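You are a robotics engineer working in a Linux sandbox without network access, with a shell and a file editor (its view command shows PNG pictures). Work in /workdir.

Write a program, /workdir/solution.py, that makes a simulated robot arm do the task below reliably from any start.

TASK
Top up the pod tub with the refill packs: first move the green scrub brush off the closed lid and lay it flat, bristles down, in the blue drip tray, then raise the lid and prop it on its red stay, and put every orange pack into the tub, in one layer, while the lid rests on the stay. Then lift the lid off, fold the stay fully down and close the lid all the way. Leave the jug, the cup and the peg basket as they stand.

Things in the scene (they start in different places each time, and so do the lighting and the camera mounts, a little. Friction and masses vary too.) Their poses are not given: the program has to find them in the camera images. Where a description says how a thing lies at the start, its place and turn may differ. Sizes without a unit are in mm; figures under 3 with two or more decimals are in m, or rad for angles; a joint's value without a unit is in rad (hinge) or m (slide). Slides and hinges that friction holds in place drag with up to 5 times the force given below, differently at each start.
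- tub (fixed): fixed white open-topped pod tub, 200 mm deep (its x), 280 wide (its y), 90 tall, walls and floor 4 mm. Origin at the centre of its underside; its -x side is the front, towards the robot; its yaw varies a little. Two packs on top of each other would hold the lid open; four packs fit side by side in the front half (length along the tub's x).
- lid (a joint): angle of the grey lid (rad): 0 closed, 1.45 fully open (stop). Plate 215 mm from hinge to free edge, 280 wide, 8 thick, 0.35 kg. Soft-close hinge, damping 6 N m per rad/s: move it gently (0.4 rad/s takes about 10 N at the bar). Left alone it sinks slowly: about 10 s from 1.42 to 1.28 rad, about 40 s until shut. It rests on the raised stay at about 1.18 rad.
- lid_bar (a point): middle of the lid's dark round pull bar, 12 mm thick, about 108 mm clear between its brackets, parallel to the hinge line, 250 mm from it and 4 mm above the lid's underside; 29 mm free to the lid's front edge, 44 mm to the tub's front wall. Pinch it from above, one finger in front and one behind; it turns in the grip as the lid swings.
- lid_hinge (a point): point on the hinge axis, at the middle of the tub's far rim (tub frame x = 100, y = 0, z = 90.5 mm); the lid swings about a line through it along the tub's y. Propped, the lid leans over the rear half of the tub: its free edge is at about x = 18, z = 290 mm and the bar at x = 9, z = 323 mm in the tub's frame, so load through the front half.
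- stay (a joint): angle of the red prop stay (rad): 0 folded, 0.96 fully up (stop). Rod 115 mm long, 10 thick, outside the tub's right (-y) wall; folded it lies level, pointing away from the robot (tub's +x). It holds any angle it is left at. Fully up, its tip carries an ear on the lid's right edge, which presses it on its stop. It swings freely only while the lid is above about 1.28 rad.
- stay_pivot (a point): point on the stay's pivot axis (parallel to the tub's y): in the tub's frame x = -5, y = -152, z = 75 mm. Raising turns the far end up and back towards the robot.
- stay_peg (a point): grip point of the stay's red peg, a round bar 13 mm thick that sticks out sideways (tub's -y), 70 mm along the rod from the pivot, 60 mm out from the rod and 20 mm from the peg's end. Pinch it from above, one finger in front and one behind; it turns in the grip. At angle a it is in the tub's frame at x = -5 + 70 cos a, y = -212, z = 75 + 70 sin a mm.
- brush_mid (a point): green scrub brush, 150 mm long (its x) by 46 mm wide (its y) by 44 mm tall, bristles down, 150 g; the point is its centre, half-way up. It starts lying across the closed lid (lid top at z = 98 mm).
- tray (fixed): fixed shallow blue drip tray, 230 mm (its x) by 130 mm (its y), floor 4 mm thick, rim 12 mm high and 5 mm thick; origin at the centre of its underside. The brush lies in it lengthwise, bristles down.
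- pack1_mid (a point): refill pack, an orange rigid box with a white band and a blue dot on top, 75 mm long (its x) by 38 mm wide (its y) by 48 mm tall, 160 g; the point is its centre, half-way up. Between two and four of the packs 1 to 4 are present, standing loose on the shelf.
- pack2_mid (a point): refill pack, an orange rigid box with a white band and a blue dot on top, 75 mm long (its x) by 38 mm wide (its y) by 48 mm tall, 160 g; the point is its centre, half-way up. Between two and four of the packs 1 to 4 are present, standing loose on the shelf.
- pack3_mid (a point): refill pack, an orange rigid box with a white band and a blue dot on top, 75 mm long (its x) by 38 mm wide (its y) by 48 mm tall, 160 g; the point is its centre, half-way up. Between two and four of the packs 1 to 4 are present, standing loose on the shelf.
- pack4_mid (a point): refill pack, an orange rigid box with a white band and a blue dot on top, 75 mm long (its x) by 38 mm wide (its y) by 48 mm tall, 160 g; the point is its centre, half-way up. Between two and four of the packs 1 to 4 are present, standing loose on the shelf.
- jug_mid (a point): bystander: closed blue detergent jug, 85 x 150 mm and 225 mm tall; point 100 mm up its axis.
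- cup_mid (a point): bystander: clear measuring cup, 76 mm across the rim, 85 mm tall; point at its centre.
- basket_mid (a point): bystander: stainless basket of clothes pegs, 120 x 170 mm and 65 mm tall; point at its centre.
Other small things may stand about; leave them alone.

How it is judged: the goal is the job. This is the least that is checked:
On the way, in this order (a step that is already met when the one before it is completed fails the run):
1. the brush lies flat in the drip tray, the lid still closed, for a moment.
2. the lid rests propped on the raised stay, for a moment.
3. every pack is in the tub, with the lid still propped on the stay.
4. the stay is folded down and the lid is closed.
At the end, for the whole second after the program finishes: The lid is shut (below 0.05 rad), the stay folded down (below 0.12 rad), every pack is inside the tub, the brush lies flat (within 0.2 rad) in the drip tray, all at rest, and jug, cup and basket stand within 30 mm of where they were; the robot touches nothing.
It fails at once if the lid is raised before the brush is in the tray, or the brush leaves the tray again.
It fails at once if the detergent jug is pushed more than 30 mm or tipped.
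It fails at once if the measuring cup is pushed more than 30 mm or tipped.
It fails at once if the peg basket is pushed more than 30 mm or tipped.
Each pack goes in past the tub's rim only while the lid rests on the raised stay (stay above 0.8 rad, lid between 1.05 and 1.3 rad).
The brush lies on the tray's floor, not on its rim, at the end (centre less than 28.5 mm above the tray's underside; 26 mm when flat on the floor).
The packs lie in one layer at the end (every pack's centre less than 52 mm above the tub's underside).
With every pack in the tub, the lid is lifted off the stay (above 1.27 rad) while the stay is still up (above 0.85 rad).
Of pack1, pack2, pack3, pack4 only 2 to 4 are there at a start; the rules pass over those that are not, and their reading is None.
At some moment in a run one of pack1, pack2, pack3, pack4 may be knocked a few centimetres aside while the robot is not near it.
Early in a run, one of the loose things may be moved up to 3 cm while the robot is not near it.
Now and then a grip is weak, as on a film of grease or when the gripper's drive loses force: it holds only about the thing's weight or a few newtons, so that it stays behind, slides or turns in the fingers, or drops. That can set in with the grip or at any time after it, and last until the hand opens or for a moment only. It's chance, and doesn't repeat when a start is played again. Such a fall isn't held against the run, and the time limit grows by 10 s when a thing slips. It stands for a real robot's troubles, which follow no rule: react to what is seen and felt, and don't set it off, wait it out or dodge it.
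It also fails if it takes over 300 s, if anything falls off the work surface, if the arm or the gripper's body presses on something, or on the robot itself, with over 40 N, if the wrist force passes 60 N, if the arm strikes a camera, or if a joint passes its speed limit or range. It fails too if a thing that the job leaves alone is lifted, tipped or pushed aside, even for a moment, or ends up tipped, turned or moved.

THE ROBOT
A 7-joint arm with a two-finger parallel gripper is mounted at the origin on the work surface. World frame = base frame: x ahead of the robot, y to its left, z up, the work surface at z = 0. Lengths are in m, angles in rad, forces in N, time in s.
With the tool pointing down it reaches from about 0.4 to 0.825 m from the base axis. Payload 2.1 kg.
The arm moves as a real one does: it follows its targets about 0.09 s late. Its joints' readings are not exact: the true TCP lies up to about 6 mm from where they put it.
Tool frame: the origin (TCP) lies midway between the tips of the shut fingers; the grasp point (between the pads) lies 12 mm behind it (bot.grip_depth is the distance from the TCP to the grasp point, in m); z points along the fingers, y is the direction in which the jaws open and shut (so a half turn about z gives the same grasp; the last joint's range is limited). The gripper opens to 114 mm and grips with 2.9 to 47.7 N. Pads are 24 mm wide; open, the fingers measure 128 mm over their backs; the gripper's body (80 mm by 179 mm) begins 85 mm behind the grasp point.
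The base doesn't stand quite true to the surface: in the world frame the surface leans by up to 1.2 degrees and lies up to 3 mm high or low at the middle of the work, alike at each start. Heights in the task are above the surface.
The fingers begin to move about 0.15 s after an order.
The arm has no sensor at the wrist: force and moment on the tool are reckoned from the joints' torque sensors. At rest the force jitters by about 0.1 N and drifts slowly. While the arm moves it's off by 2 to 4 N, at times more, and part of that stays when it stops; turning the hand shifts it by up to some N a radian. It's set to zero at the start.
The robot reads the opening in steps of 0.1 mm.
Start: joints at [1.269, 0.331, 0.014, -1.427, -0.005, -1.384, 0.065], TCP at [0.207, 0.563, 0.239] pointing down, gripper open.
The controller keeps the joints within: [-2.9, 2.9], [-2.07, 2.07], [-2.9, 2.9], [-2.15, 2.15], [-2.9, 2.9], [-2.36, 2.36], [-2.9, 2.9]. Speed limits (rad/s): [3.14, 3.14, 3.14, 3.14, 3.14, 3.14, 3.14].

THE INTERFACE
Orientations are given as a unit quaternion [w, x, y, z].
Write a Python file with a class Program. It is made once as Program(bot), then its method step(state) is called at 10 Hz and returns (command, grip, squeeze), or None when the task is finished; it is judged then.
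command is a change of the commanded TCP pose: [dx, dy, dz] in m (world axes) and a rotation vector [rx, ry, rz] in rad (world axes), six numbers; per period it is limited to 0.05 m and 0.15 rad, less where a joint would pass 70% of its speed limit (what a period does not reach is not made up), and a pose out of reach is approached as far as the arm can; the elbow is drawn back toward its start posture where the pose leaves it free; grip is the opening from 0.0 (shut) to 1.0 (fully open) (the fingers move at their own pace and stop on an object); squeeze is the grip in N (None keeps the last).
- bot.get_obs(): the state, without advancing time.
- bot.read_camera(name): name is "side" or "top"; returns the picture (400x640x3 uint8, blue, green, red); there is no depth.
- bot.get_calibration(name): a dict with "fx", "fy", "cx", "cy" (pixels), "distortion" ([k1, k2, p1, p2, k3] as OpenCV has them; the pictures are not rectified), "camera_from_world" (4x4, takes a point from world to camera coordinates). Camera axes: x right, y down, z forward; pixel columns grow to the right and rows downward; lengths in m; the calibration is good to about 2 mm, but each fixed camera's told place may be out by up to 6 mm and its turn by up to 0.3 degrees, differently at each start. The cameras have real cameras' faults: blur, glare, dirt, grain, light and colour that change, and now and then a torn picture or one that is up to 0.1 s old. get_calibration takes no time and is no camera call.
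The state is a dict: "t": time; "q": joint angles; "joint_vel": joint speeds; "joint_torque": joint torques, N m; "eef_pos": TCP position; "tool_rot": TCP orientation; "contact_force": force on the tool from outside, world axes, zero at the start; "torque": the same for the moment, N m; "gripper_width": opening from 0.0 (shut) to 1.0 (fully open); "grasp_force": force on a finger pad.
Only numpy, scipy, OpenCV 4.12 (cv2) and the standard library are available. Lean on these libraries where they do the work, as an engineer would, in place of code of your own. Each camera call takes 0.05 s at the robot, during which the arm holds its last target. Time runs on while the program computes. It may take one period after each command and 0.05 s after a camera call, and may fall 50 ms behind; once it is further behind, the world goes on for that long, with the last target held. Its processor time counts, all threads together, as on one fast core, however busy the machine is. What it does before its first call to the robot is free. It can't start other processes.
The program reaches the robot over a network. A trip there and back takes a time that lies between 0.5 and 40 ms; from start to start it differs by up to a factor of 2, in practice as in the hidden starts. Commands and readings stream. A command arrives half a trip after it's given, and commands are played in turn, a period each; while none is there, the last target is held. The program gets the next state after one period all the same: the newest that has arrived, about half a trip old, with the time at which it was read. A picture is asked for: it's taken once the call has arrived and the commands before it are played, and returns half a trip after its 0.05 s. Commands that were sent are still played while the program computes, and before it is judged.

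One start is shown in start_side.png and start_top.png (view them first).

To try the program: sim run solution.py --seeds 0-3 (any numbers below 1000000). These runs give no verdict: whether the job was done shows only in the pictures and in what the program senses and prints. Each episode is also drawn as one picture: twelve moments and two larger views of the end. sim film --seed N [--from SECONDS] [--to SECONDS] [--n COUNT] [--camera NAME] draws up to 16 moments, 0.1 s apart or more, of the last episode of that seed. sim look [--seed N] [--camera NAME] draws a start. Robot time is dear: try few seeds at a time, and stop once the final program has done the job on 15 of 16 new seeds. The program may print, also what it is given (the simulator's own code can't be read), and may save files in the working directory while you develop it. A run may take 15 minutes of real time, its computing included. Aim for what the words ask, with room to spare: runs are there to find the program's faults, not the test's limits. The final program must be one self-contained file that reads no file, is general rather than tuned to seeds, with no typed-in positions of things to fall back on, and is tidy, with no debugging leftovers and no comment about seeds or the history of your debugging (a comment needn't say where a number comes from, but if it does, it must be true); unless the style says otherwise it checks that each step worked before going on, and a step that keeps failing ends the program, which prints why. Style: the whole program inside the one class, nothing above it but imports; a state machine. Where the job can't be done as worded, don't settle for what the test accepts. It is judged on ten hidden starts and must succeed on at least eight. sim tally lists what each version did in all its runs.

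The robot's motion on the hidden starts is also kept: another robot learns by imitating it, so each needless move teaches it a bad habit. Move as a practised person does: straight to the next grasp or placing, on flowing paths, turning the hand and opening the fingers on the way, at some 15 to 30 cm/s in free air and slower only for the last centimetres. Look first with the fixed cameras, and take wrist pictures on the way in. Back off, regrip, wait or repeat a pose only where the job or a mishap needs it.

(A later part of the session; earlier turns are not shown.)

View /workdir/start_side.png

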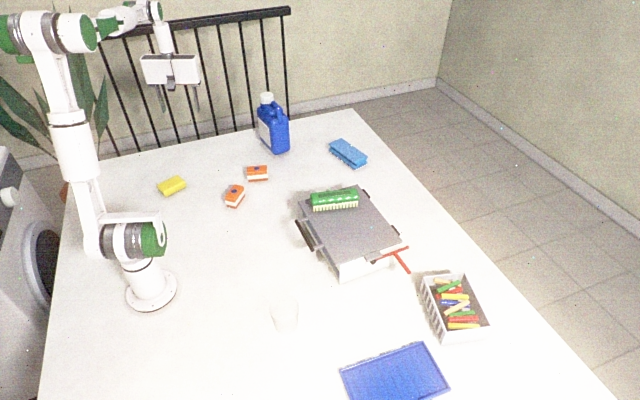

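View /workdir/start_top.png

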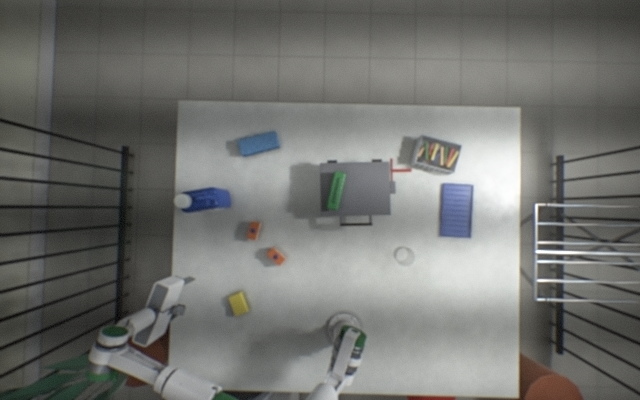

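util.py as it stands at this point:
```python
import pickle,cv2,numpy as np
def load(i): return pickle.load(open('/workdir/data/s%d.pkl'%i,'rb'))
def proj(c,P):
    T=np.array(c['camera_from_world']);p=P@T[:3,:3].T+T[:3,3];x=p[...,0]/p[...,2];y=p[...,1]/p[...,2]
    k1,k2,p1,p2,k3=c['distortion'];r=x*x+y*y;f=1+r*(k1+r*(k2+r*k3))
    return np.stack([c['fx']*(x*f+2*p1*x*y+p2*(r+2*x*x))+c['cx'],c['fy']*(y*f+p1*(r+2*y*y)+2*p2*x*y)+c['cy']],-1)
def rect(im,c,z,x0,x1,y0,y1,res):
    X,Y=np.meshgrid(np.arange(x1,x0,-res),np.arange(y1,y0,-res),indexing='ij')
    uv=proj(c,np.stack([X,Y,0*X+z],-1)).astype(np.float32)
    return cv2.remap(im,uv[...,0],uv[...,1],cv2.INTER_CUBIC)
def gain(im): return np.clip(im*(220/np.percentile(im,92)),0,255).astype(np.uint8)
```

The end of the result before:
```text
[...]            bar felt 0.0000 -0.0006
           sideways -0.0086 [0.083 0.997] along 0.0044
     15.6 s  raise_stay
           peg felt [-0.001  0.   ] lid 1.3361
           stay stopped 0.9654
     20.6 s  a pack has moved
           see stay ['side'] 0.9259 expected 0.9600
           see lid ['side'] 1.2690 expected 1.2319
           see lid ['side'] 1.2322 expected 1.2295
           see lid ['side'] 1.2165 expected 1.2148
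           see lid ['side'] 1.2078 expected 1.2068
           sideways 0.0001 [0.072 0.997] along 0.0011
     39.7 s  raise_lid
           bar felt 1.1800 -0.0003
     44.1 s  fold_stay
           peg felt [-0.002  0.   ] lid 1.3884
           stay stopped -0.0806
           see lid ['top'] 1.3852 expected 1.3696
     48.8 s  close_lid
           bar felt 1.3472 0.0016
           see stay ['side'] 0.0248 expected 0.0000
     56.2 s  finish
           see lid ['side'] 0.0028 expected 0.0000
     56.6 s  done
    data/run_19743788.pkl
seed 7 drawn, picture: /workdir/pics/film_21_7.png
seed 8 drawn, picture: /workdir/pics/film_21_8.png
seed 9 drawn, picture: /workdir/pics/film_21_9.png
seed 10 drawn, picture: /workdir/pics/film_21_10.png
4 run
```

```bash
cd /workdir; cat > show.py <<'E'
from util import *
import sys
np.set_printoptions(precision=1,suppress=True,linewidth=200)
r=pickle.load(open('data/run_%s.pkl'%sys.argv[1],'rb'));a,b=map(float,sys.argv[2:4])
L=[(float(l[:6]),l) for l in r['lines'] if a<float(l[:6])<b and 'guess' not in l]
if len(sys.argv)>4: L+=[(o['t']+.001,'   %.2f %s %s %s F%s w%.1f g%.1f'%(o['t'],h[:3]*1000,(h[3:]*100).astype(int),(p-h[:3])*1000,o['contact_force'],o['gripper_width']*114,o['grasp_force'])) for o,h,p,op in r['log'] if a<o['t']<b]
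print('\n'.join(l for t,l in sorted(L,key=lambda x:x[0])))
E
cat > pic.py <<'E'
from util import *
import sys,dev
p=dev.Program.__new__(dev.Program);out=[]
for arg in sys.argv[1:]:
  f,t,n=arg.split(':');r=pickle.load(open('data/run_%s.pkl'%f,'rb'))
  n,o,im,cams,tub=min((x for x in r['pics'] if x[0]==n and x[4] is not None),key=lambda x:abs(x[1]['t']-float(t)));print(o['t'])
  u=p.project(cams[n],[tub[0]-.04,tub[1]+.1,.05]);out.append(cv2.resize(cv2.getRectSubPix(gain(im),(180,120),tuple(u)),None,fx=4,fy=4,interpolation=cv2.INTER_CUBIC))
if len(out)%2: out.append(out[0]*0)
cv2.imwrite('/tmp/a.png',np.vstack([np.hstack(out[i:i+2]) for i in range(0,len(out),2)]))
E
python3 show.py 19789685 33 57 | grep -v swing; python3 show.py 19789685 41 44.6 1;python3 show.py 19759335 27 31 1;  python3 pic.py 19789685:41:top 19789685:53:top 19759335:20:top 19759335:35:top; sim film --seed 9 --from 41 --to 56.5 --n 16
```

View /tmp/a.png

```text
 35.58 loaded [-0.042 -0.087] 0.9582
 35.58 sideways -0.0021 [-0.052  0.999] along 0.0025
 35.94 ## load_pack
 35.94   route 0 0.0040 0.5780 top 0.1420
 38.94   refit [-0.001  0.    -0.015] 0.9559
 38.94   refit [ 0. -0.  0.] 0.9634
 39.11 ## pick_pack
 39.11   plan 0.6000 0.0000 [0.615 0.273 0.022 0.317 0.25 ] 0.0380 0.0720 0.0000 room 0.0100 slot [-0.04   0.031]
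 39.11   plan 0.3100 0.0200 [0.615 0.273 0.022 0.317 0.38 ] 0.0380 0.0720 0.0000 room 0.0150 slot [-0.04   0.031]
 39.11   route 0 0.0044 0.4220 top 0.1200
 42.01 loaded [-0.036 -0.027] 0.9489
 42.01 sideways -0.0012 [-0.052  0.999] along -0.0026
 42.38 ## load_pack
 42.38   route 0 0.0039 0.4060 top 0.1420
 44.17 bump [-13.544   1.793  22.277] [0.561 0.073 0.074] 0.0271
 44.17 ## a pack caught on something on its way in
 44.17   route 0 0.0001 0.1560 top 0.1230
 44.38 bump [  3.496  -2.712 -16.465] [0.557 0.073 0.076] 0.1350
 44.38 ## a pack caught on something on its way in
 44.38   route 167 -0.0036 0.5440 top 0.2700
 47.02 bump [-2.965 -0.33  21.606] [0.6   0.051 0.065] 0.0155
 47.02 ## a pack caught on something on its way in
 47.02   route 167 -0.0038 0.5020 top 0.1900
 47.27 bump [ -0.845   1.22  -18.076] [0.597 0.051 0.068] 0.4806
 47.27 ## a pack caught on something on its way in
 47.27   route 167 -0.0038 0.5010 top 0.1900
 49.74 bump [ 2.608  1.344 10.537] [0.616 0.044 0.052] 0.0111
 49.84   refit [ 0. -0.  0.] 0.9626
 50.01 ## pick_pack
 50.01   plan 2.4500 0.5200 [ 0.445  0.453  0.022 -0.32   0.38 ] 0.0380 0.0720 -0.0140 room 0.0040 slot [0.031 0.059]
 50.01   plan 0.9200 0.1600 [0.459 0.448 0.022 1.251 0.12 ] 0.0750 0.1090 0.0000 room 0.0380 slot [-0.04   0.074]
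 50.01   route 0 0.0122 0.5810 top 0.1390
 53.41 loaded [-0.005  0.006] 0.9271
 53.41 sideways -0.0057 [-0.052  0.999] along 0.0176
 53.78 ## load_pack
 53.78   route 0 0.0031 0.5370 top 0.1420
 56.18 bump [-6.878 -0.18  14.041] [0.564 0.113 0.05 ] 0.0108
 56.48 ## raise_lid
 56.48   route 3 0.0001 0.4460 top 0.3510
   41.01 [606.1 270.4  45.8] [31 38] [-8.6  2.3 13. ] F[-1.2 -2.2 -1.2] w72.0 g0.0
   41.11 [607.1 270.8  43.1] [31 38] [-5.2  2.   7.4] F[-1.5 -2.1 -0.9] w72.0 g0.0
   41.21 [608.1 271.1  40.3] [31 38] [-2.9 -0.1  6.5] F[-2.  -2.3 -1.9] w72.0 g0.0
   41.31 [609.2 271.4  37.6] [31 38] [-1.8 -1.7  6.5] F[-2.6 -2.5 -2.5] w72.0 g0.0
   41.41 [610.2 271.8  34.9] [31 38] [-1.8 -1.5  6.3] F[-2.  -2.4 -1.1] w72.0 g0.0
   41.51 [611.2 272.1  32.2] [31 38] [-2.  -1.2  6. ] F[-1.3 -1.5 -1.4] w72.0 g0.0
   41.61 [612.3 272.4  29.4] [31 38] [-2.3 -0.7  5.8] F[-1.6 -2.3 -1.7] w72.0 g0.0
   41.71 [613.3 272.8  26.7] [31 38] [-2.4 -0.5  5.7] F[-2.5 -2.3 -0.5] w72.0 g0.0
   41.81 [614.2 273.1  24.3] [31 38] [-2.3 -0.4  5.4] F[-1.3 -1.5 -0.9] w72.0 g0.0
   41.91 [615.1 273.4  22. ] [31 38] [-2.1 -0.3  4.9] F[-3.  -3.1  0.3] w72.0 g0.0
   42.01 [615.1 273.4  22. ] [31 38] [-1.1 -0.2  2.5] F[-2.4 -3.1 -0.9] w72.0 g0.0
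 42.01 loaded [-0.036 -0.027] 0.9489
 42.01 sideways -0.0012 [-0.052  0.999] along -0.0026
   42.17 [615.1 273.4  22. ] [31 38] [-0.3 -0.   0.2] F[-2.7 -1.7 -1.2] w63.7 g0.0
   42.27 [615.1 273.4  22. ] [31 38] [-0.1 -0.   0.4] F[-2.2 -1.9 -0.8] w50.7 g0.0
   42.38 [612.7 272.6  28.3] [31 38] [ 2.5  0.4 -5.8] F[-2.4 -1.1 -0.8] w38.1 g15.0
 42.38 ## load_pack
 42.38   route 0 0.0039 0.4060 top 0.1420
   42.48 [607.7 271.   41.4] [31 38] [  7.2   2.1 -18.9] F[-1.5 -2.2 -2.1] w38.1 g15.0
   42.58 [600.1 268.4  61.6] [31 38] [ 11.9   4.3 -34.7] F[-1.8 -2.4 -4.8] w38.1 g15.0
   42.67 [590.6 264.6  86.5] [31 38] [ 17.    6.9 -45.2] F[-0.9 -1.7 -5. ] w38.1 g15.0
   42.77 [581.1 258.3 111.2] [31 38] [ 19.1  10.6 -49.2] F[-1.1 -2.3 -6.1] w38.1 g15.0
   42.88 [573.3 248.9 130.8] [30 38] [ 18.   16.4 -43.8] F[-0.4 -1.8 -3.7] w38.1 g15.0
   42.98 [569.2 237.2 140.6] [28 38] [ 12.7  23.  -28.8] F[-1.5 -1.3 -3.7] w38.1 g15.0
   43.08 [567.9 221.  142. ] [26 38] [  6.5  31.2 -10.6] F[-2.5 -0.5 -4. ] w38.1 g15.0
   43.17 [566.9 197.2 142. ] [23 38] [ 3.  43.2 -0.8] F[-3.3 -1.7 -2.7] w38.1 g15.0
   43.27 [565.7 170.1 142. ] [19 38] [ 1.7 53.1  0.3] F[-1.2  0.7 -4.5] w38.1 g15.0
   43.38 [564.5 142.9 142. ] [15 38] [ 1.3 54.9 -0.5] F[-2.  -1.8 -2.9] w38.1 g15.0
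   43.48 [563.3 116.3 142. ] [11 38] [ 1.8 53.  -0.4] F[-1.5 -2.4 -4. ] w38.1 g15.0
   43.58 [562.4  95.6 141.6] [ 8 38] [ 2.  45.2  0.2] F[-1.5 -1.7 -2.9] w38.1 g15.0
   43.67 [561.8  82.2 135.6] [ 6 38] [ 1.8 30.7  6.5] F[-1.3 -2.  -3. ] w38.1 g15.0
   43.77 [561.5  74.1 121. ] [ 5 38] [ 1.5 17.4 20.4] F[-2.2 -3.4 -1.9] w38.1 g15.0
   43.88 [561.4  71.7  97.3] [ 5 38] [ 1.4  6.7 39. ] F[-1.6 -2.5 -0.9] w38.1 g15.0
   43.98 [561.4  71.7  71.4] [ 5 38] [ 1.3  1.  50.5] F[-1.5 -3.3 -2.2] w38.1 g15.0
   44.08 [561.4  71.7  52.1] [ 5 38] [ 0.7  2.2 46.5] F[-1.7 -2.3 -1.7] w38.1 g15.0
 44.17 bump [-13.544   1.793  22.277] [0.561 0.073 0.074] 0.0271
 44.17 ## a pack caught on something on its way in
 44.17   route 0 0.0001 0.1560 top 0.1230
   44.17 [561.5  73.4  80.3] [ 5 38] [ 0.   0.  -6.8] F[-15.1  -0.6  20.2] w38.1 g15.1
   44.27 [561.5  73.4  94.5] [ 5 38] [ 12.   -0.3 -24.5] F[ 0.4 -0.5  3. ] w38.1 g15.0
   44.38 [556.9  73.4  82.4] [ 5 38] [ 0.   0.  -6.8] F[-3.9 -3.3 -4.8] w38.1 g15.0
 44.38 bump [  3.496  -2.712 -16.465] [0.557 0.073 0.076] 0.1350
 44.38 ## a pack caught on something on its way in
 44.38   route 167 -0.0036 0.5440 top 0.2700
   44.52 [556.9  73.4  96.6] [ 5 38] [ 3.4  1.2 -4.7] F[-2.  -2.7 -2.4] w38.1 g15.0
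   27.09 [439.  342.4  22. ] [38 12] [-0.2 -0.2  1.9] F[-0.3 -2.1  2.1] w72.0 g0.0
   27.19 [439.  342.4  22. ] [38 12] [-0.2 -0.2  1.8] F[-0.3 -2.1  2.1] w72.0 g0.0
   27.29 [439.  342.4  22. ] [38 12] [-0.2 -0.2  1.8] F[-0.3 -2.2  2.1] w72.0 g0.0
   27.39 [439.  342.4  22. ] [38 12] [-0.2 -0.2  1.8] F[-0.3 -2.1  2. ] w72.0 g0.0
   27.49 [439.  342.4  22. ] [38 12] [-0.3 -0.2  1.9] F[-0.3 -2.1  2. ] w72.0 g0.0
   27.59 [439.  342.4  22. ] [38 12] [-0.2 -0.2  1.8] F[-0.3 -2.1  2. ] w72.0 g0.0
   27.69 [439.  342.4  22. ] [38 12] [-0.3 -0.2  1.8] F[-0.3 -2.2  2. ] w72.0 g0.0
   27.79 [439.  342.4  22. ] [38 12] [-0.2 -0.2  1.8] F[-0.3 -2.3  2. ] w72.0 g0.0
   27.89 [439.  342.4  22. ] [38 12] [-0.2 -0.1  1.8] F[-0.3 -2.4  2.1] w72.0 g0.0
   27.99 [439.  342.4  22. ] [38 12] [-0.2 -0.2  1.8] F[-0.2 -2.4  2. ] w72.0 g0.0
   28.09 [439.  342.4  22. ] [38 12] [-0.2 -0.1  1.9] F[-0.3 -2.4  2.1] w72.0 g0.0
 28.19    scores [0.594]
 28.19 see lid ['side'] 1.2206 expected 1.2187
   28.19 [439.  342.4  22. ] [38 12] [-0.2 -0.2  1.8] F[-0.4 -2.5  2.2] w72.0 g0.0
   28.37 [439.  342.4  22. ] [38 12] [-0.2 -0.2  1.8] F[-0.2 -2.5  2.1] w72.0 g0.0
   28.47 [439.  342.4  22. ] [38 12] [-0.2 -0.2  1.9] F[-0.2 -2.5  2.1] w72.0 g0.0
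   28.57 [439.  342.4  22. ] [38 12] [-0.2 -0.2  1.8] F[-0.2 -2.3  2.1] w72.0 g0.0
   28.67 [439.  342.4  22. ] [38 12] [-0.2 -0.1  1.8] F[-0.1 -2.3  2.2] w72.0 g0.0
 28.67    scores [0.598]
 28.67 see lid ['side'] 1.2124 expected 1.2110
   28.84 [439.  342.4  22. ] [38 12] [-0.2 -0.1  1.9] F[-0.  -2.2  2. ] w72.0 g0.0
   28.94 [439.  342.4  22. ] [38 12] [-0.2 -0.2  1.9] F[-0.1 -2.2  2.1] w71.1 g0.0
   29.04 [439.  342.4  22. ] [38 12] [-0.2 -0.1  1.9] F[-0.1 -2.1  1.9] w60.5 g0.0
   29.14 [439.  342.4  22. ] [38 12] [-0.2 -0.1  1.8] F[-0.1 -2.1  1.9] w47.4 g0.0
 29.24 ## load_pack
 29.24   route 0 0.0041 0.4770 top 0.1420
   29.24 [438.2 342.1  28.8] [38 12] [ 0.7  0.  -4.9] F[-1.1 -2.   1. ] w39.7 g14.3
   29.34 [436.6 341.4  43. ] [38 12] [  2.    0.6 -19.1] F[-0.1 -1.9 -0.5] w39.7 g14.3
   29.44 [434.2 340.3  64.8] [38 12] [  1.9   0.2 -37.9] F[ 0.6 -1.4 -3.8] w39.7 g14.3
   29.54 [432.  337.2  91.6] [37 12] [  3.1   3.  -50.6] F[-0.3 -1.6 -1.6] w39.7 g14.3
   29.64 [431.5 330.  117. ] [36 12] [  1.7   9.5 -54.4] F[-1.  -2.4 -2.8] w39.7 g14.3
   29.74 [433.7 319.  133.7] [35 12] [ -2.3  18.  -44.6] F[-0.8 -1.9 -1.2] w38.0 g15.5
   29.84 [438.2 304.9 141.3] [32 12] [ -8.6  27.7 -26.9] F[-2.1 -2.7 -0.8] w38.0 g15.0
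   29.94 [446.1 284.6 142. ] [29 12] [-14.4  38.   -9.9] F[-1.2 -1.1  0.6] w38.0 g15.0
   30.04 [455.9 259.3 142. ] [25 12] [-19.6  48.7  -1.3] F[-1.3 -0.5 -1.9] w38.0 g15.0
   30.14 [465.9 233.9 142. ] [20 12] [-19.5  54.9   2.3] F[-1.9  0.   1. ] w38.0 g15.0
   30.24 [475.9 208.4 142. ] [16 12] [-20.1  53.3   1.7] F[ 0.5 -2.8 -1.7] w38.0 g15.0
   30.34 [485.8 183.  142. ] [12 12] [-19.5  51.4   1.4] F[-0.5 -1.8 -1. ] w38.0 g15.0
   30.44 [495.8 157.5 142. ] [ 7 12] [-19.1  50.1   1.6] F[-0.9 -1.  -1.1] w38.0 g15.0
   30.54 [505.7 132.1 142. ] [ 3 12] [-19.9  49.9   1.9] F[ 0.8 -0.6 -2.2] w38.0 g15.0
   30.64 [515.  108.4 141.1] [ 0 12] [-21.   47.3   2. ] F[-1.1 -1.4 -1.4] w38.0 g15.0
   30.74 [521.3  92.3 134.1] [-2 12] [-17.6  38.1   9. ] F[-1.4 -0.6 -0.4] w38.0 g15.0
   30.84 [525.   82.9 120.3] [-4 12] [-12.1  23.7  21.6] F[ 0.6 -2.8 -0.7] w38.0 g15.0
   30.94 [526.2  79.8  98.5] [-5 12] [-6.6  9.9 37.2] F[-2.1 -3.9 -1.5] w38.0 g15.0
42.075
53.4833
20.8167
35.2083
picture: /workdir/pics/part_1_9.png
```

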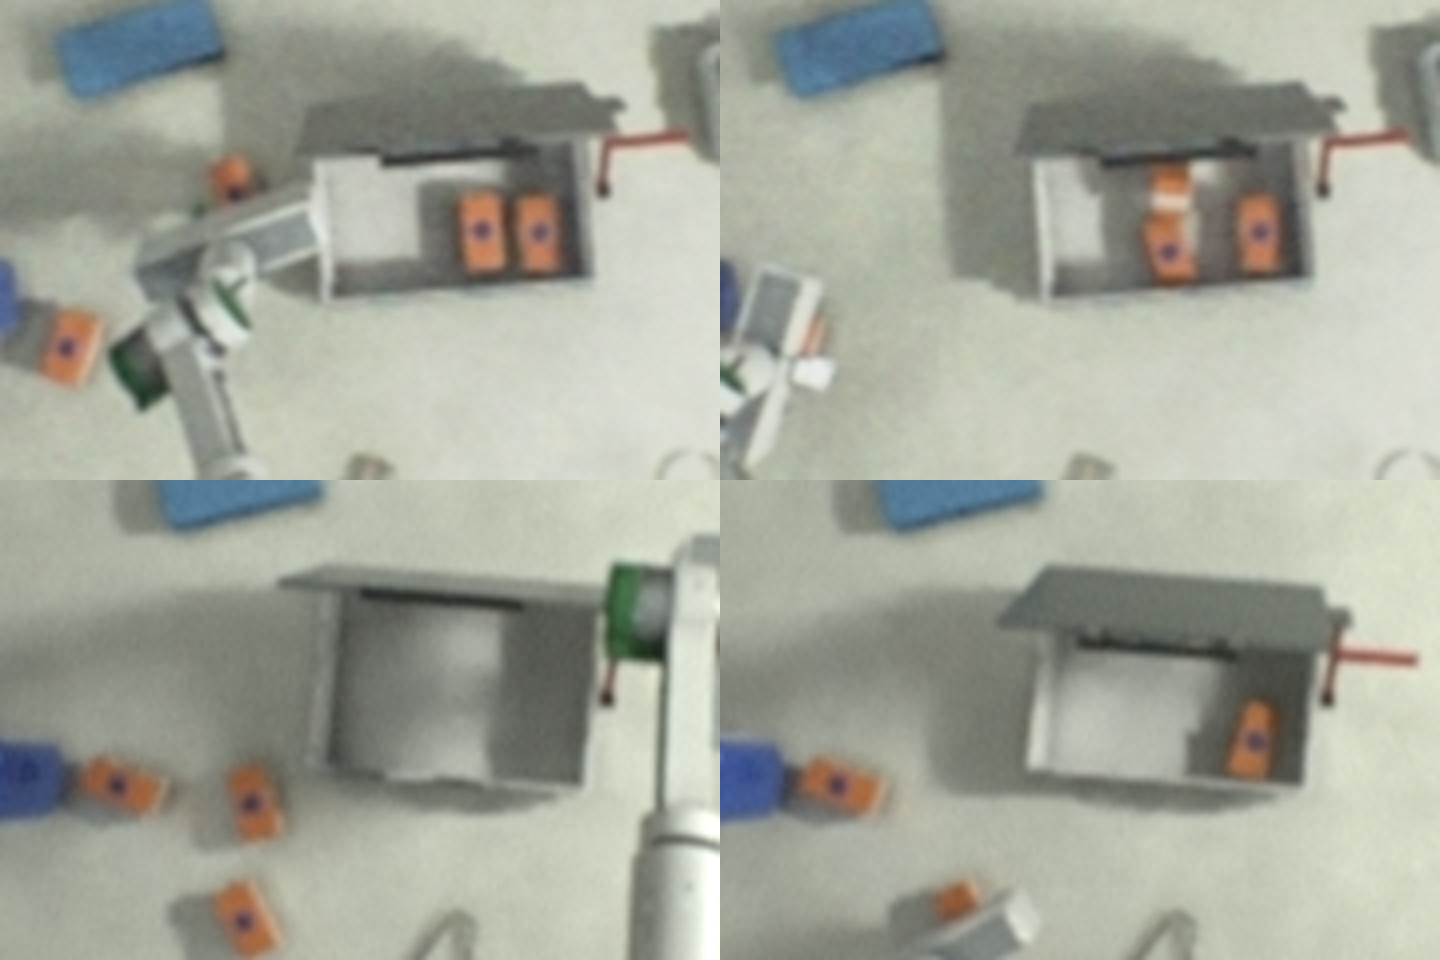

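```bash
cd /workdir; sim film --seed 9 --from 42.3 --to 44.5 --n 12; sim film --seed 7 --from 30.6 --to 32.8 --n 12; python3 show.py 19759335 30.9 32.8 1; python3 -c "
import cv2,glob,os,numpy as np
f=sorted(glob.glob('pics/part*'),key=os.path.getmtime)[-2:];print(f,cv2.imread(f[0]).shape)
o=[]
for n in f:
  im=cv2.imread(n);H,W=im.shape[:2];h,w=H//3,W//4
  t=[cv2.resize(im[i*h:(i+1)*h,j*w:(j+1)*w][int(.18*h):int(.65*h),int(.3*w):int(.68*w)],(450,420),interpolation=cv2.INTER_CUBIC) for i in range(3) for j in range(4)]
  t=[t[k] for k in ((0,2,4,6,8,9,10,11) if not o else (1,3,4,5,6,7,8,10))]
  o+=[np.hstack(t[:4]),np.hstack(t[4:])]
cv2.imwrite('/tmp/a.png',np.vstack(o))"
```

View /tmp/a.png

```text
picture: /workdir/pics/part_2_9.png
picture: /workdir/pics/part_3_7.png
   30.94 [526.2  79.8  98.5] [-5 12] [-6.6  9.9 37.2] F[-2.1 -3.9 -1.5] w38.0 g15.0
   31.04 [526.2  79.8  72.4] [-5 12] [ 0.6  1.5 51.8] F[ 0.2 -2.2 -1.2] w38.0 g15.0
   31.14 [526.2  79.8  52.7] [-5 12] [ 2.  -2.9 50.4] F[-0.1 -3.6 -0.2] w38.0 g15.0
   31.24 [526.2  79.8  40.7] [-5 12] [ 1.7 -2.9 37. ] F[-1.3 -2.9 -1.2] w38.0 g15.0
   31.34 [526.2  79.8  35.9] [-5 12] [ 1.3 -2.7 21.5] F[-0.4 -3.1 -1.9] w38.0 g15.0
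   31.44 [526.2  79.8  33. ] [-5 12] [ 1.2 -2.7 11.7] F[ 0.3 -2.2 -2.6] w38.0 g15.0
   31.54 [526.2  79.8  30.1] [-5 12] [ 1.  -1.9  8.6] F[-0.2 -2.5 -1.5] w38.0 g15.0
   31.64 [526.2  79.8  27.4] [-5 12] [ 0.8 -1.2  7.8] F[-0.3 -1.3  0.6] w38.0 g15.0
 31.74 bump [-3.113  0.253  7.97 ] [0.528 0.079 0.033] 0.0024
   31.74 [527.9  79.2  33.4] [-5 12] [0. 0. 0.] F[-3.4 -2.5  6.6] w38.0 g15.0
 31.84   refit [0.    0.001 0.007] 0.9574
 31.84   refit [-0.  0.  0.] 0.9669
   31.84 [527.9  79.2  33.4] [-5 12] [ 0.7  0.3 -0.6] F[-5.2 -2.4 16.2] w38.0 g15.0
 32.02 ## pick_pack
 32.02   plan 0.2400 0.0100 [0.321 0.345 0.022 0.543 0.12 ] 0.0380 0.0720 0.0000 room 0.1020 slot [-0.04   0.003]
 32.02   route 0 0.0152 0.4940 top 0.1230
   32.02 [527.9  79.2  40.5] [-5 12] [-1.3 -0.5 -8. ] F[ 0.8 -1.9  1.8] w44.6 g0.0
   32.12 [527.9  79.2  55.4] [-5 12] [ -2.1  -1.  -22.7] F[ 0.5 -2.3  1.1] w45.8 g0.0
   32.23 [527.9  79.2  78.1] [-5 12] [ -2.4  -1.1 -38.8] F[-0.6 -1.4 -0.4] w45.9 g0.0
   32.33 [527.9  79.2  99.1] [-5 12] [ -1.6  -0.6 -44.6] F[-1.3 -2.4 -1.8] w46.0 g0.0
   32.42 [525.8  81.7 112. ] [-4 12] [  1.1  -2.4 -35.7] F[-0.4 -0.4 -0.5] w46.0 g0.0
   32.52 [517.3  91.8 119.5] [-2 12] [ 10.3 -12.4 -22.1] F[-0.4 -2.2  0.7] w46.0 g0.0
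   32.62 [502.5 109.5 122.7] [ 1 12] [ 23.2 -29.3 -11.2] F[ 0.4 -4.  -0.3] w47.0 g0.0
   32.73 [484.6 130.9 122.7] [ 6 12] [ 35.5 -40.8  -1.5] F[ 0.8 -4.4  0.6] w57.5 g0.0
['pics/part_2_9.png', 'pics/part_3_7.png'] (675, 1200, 3)
```

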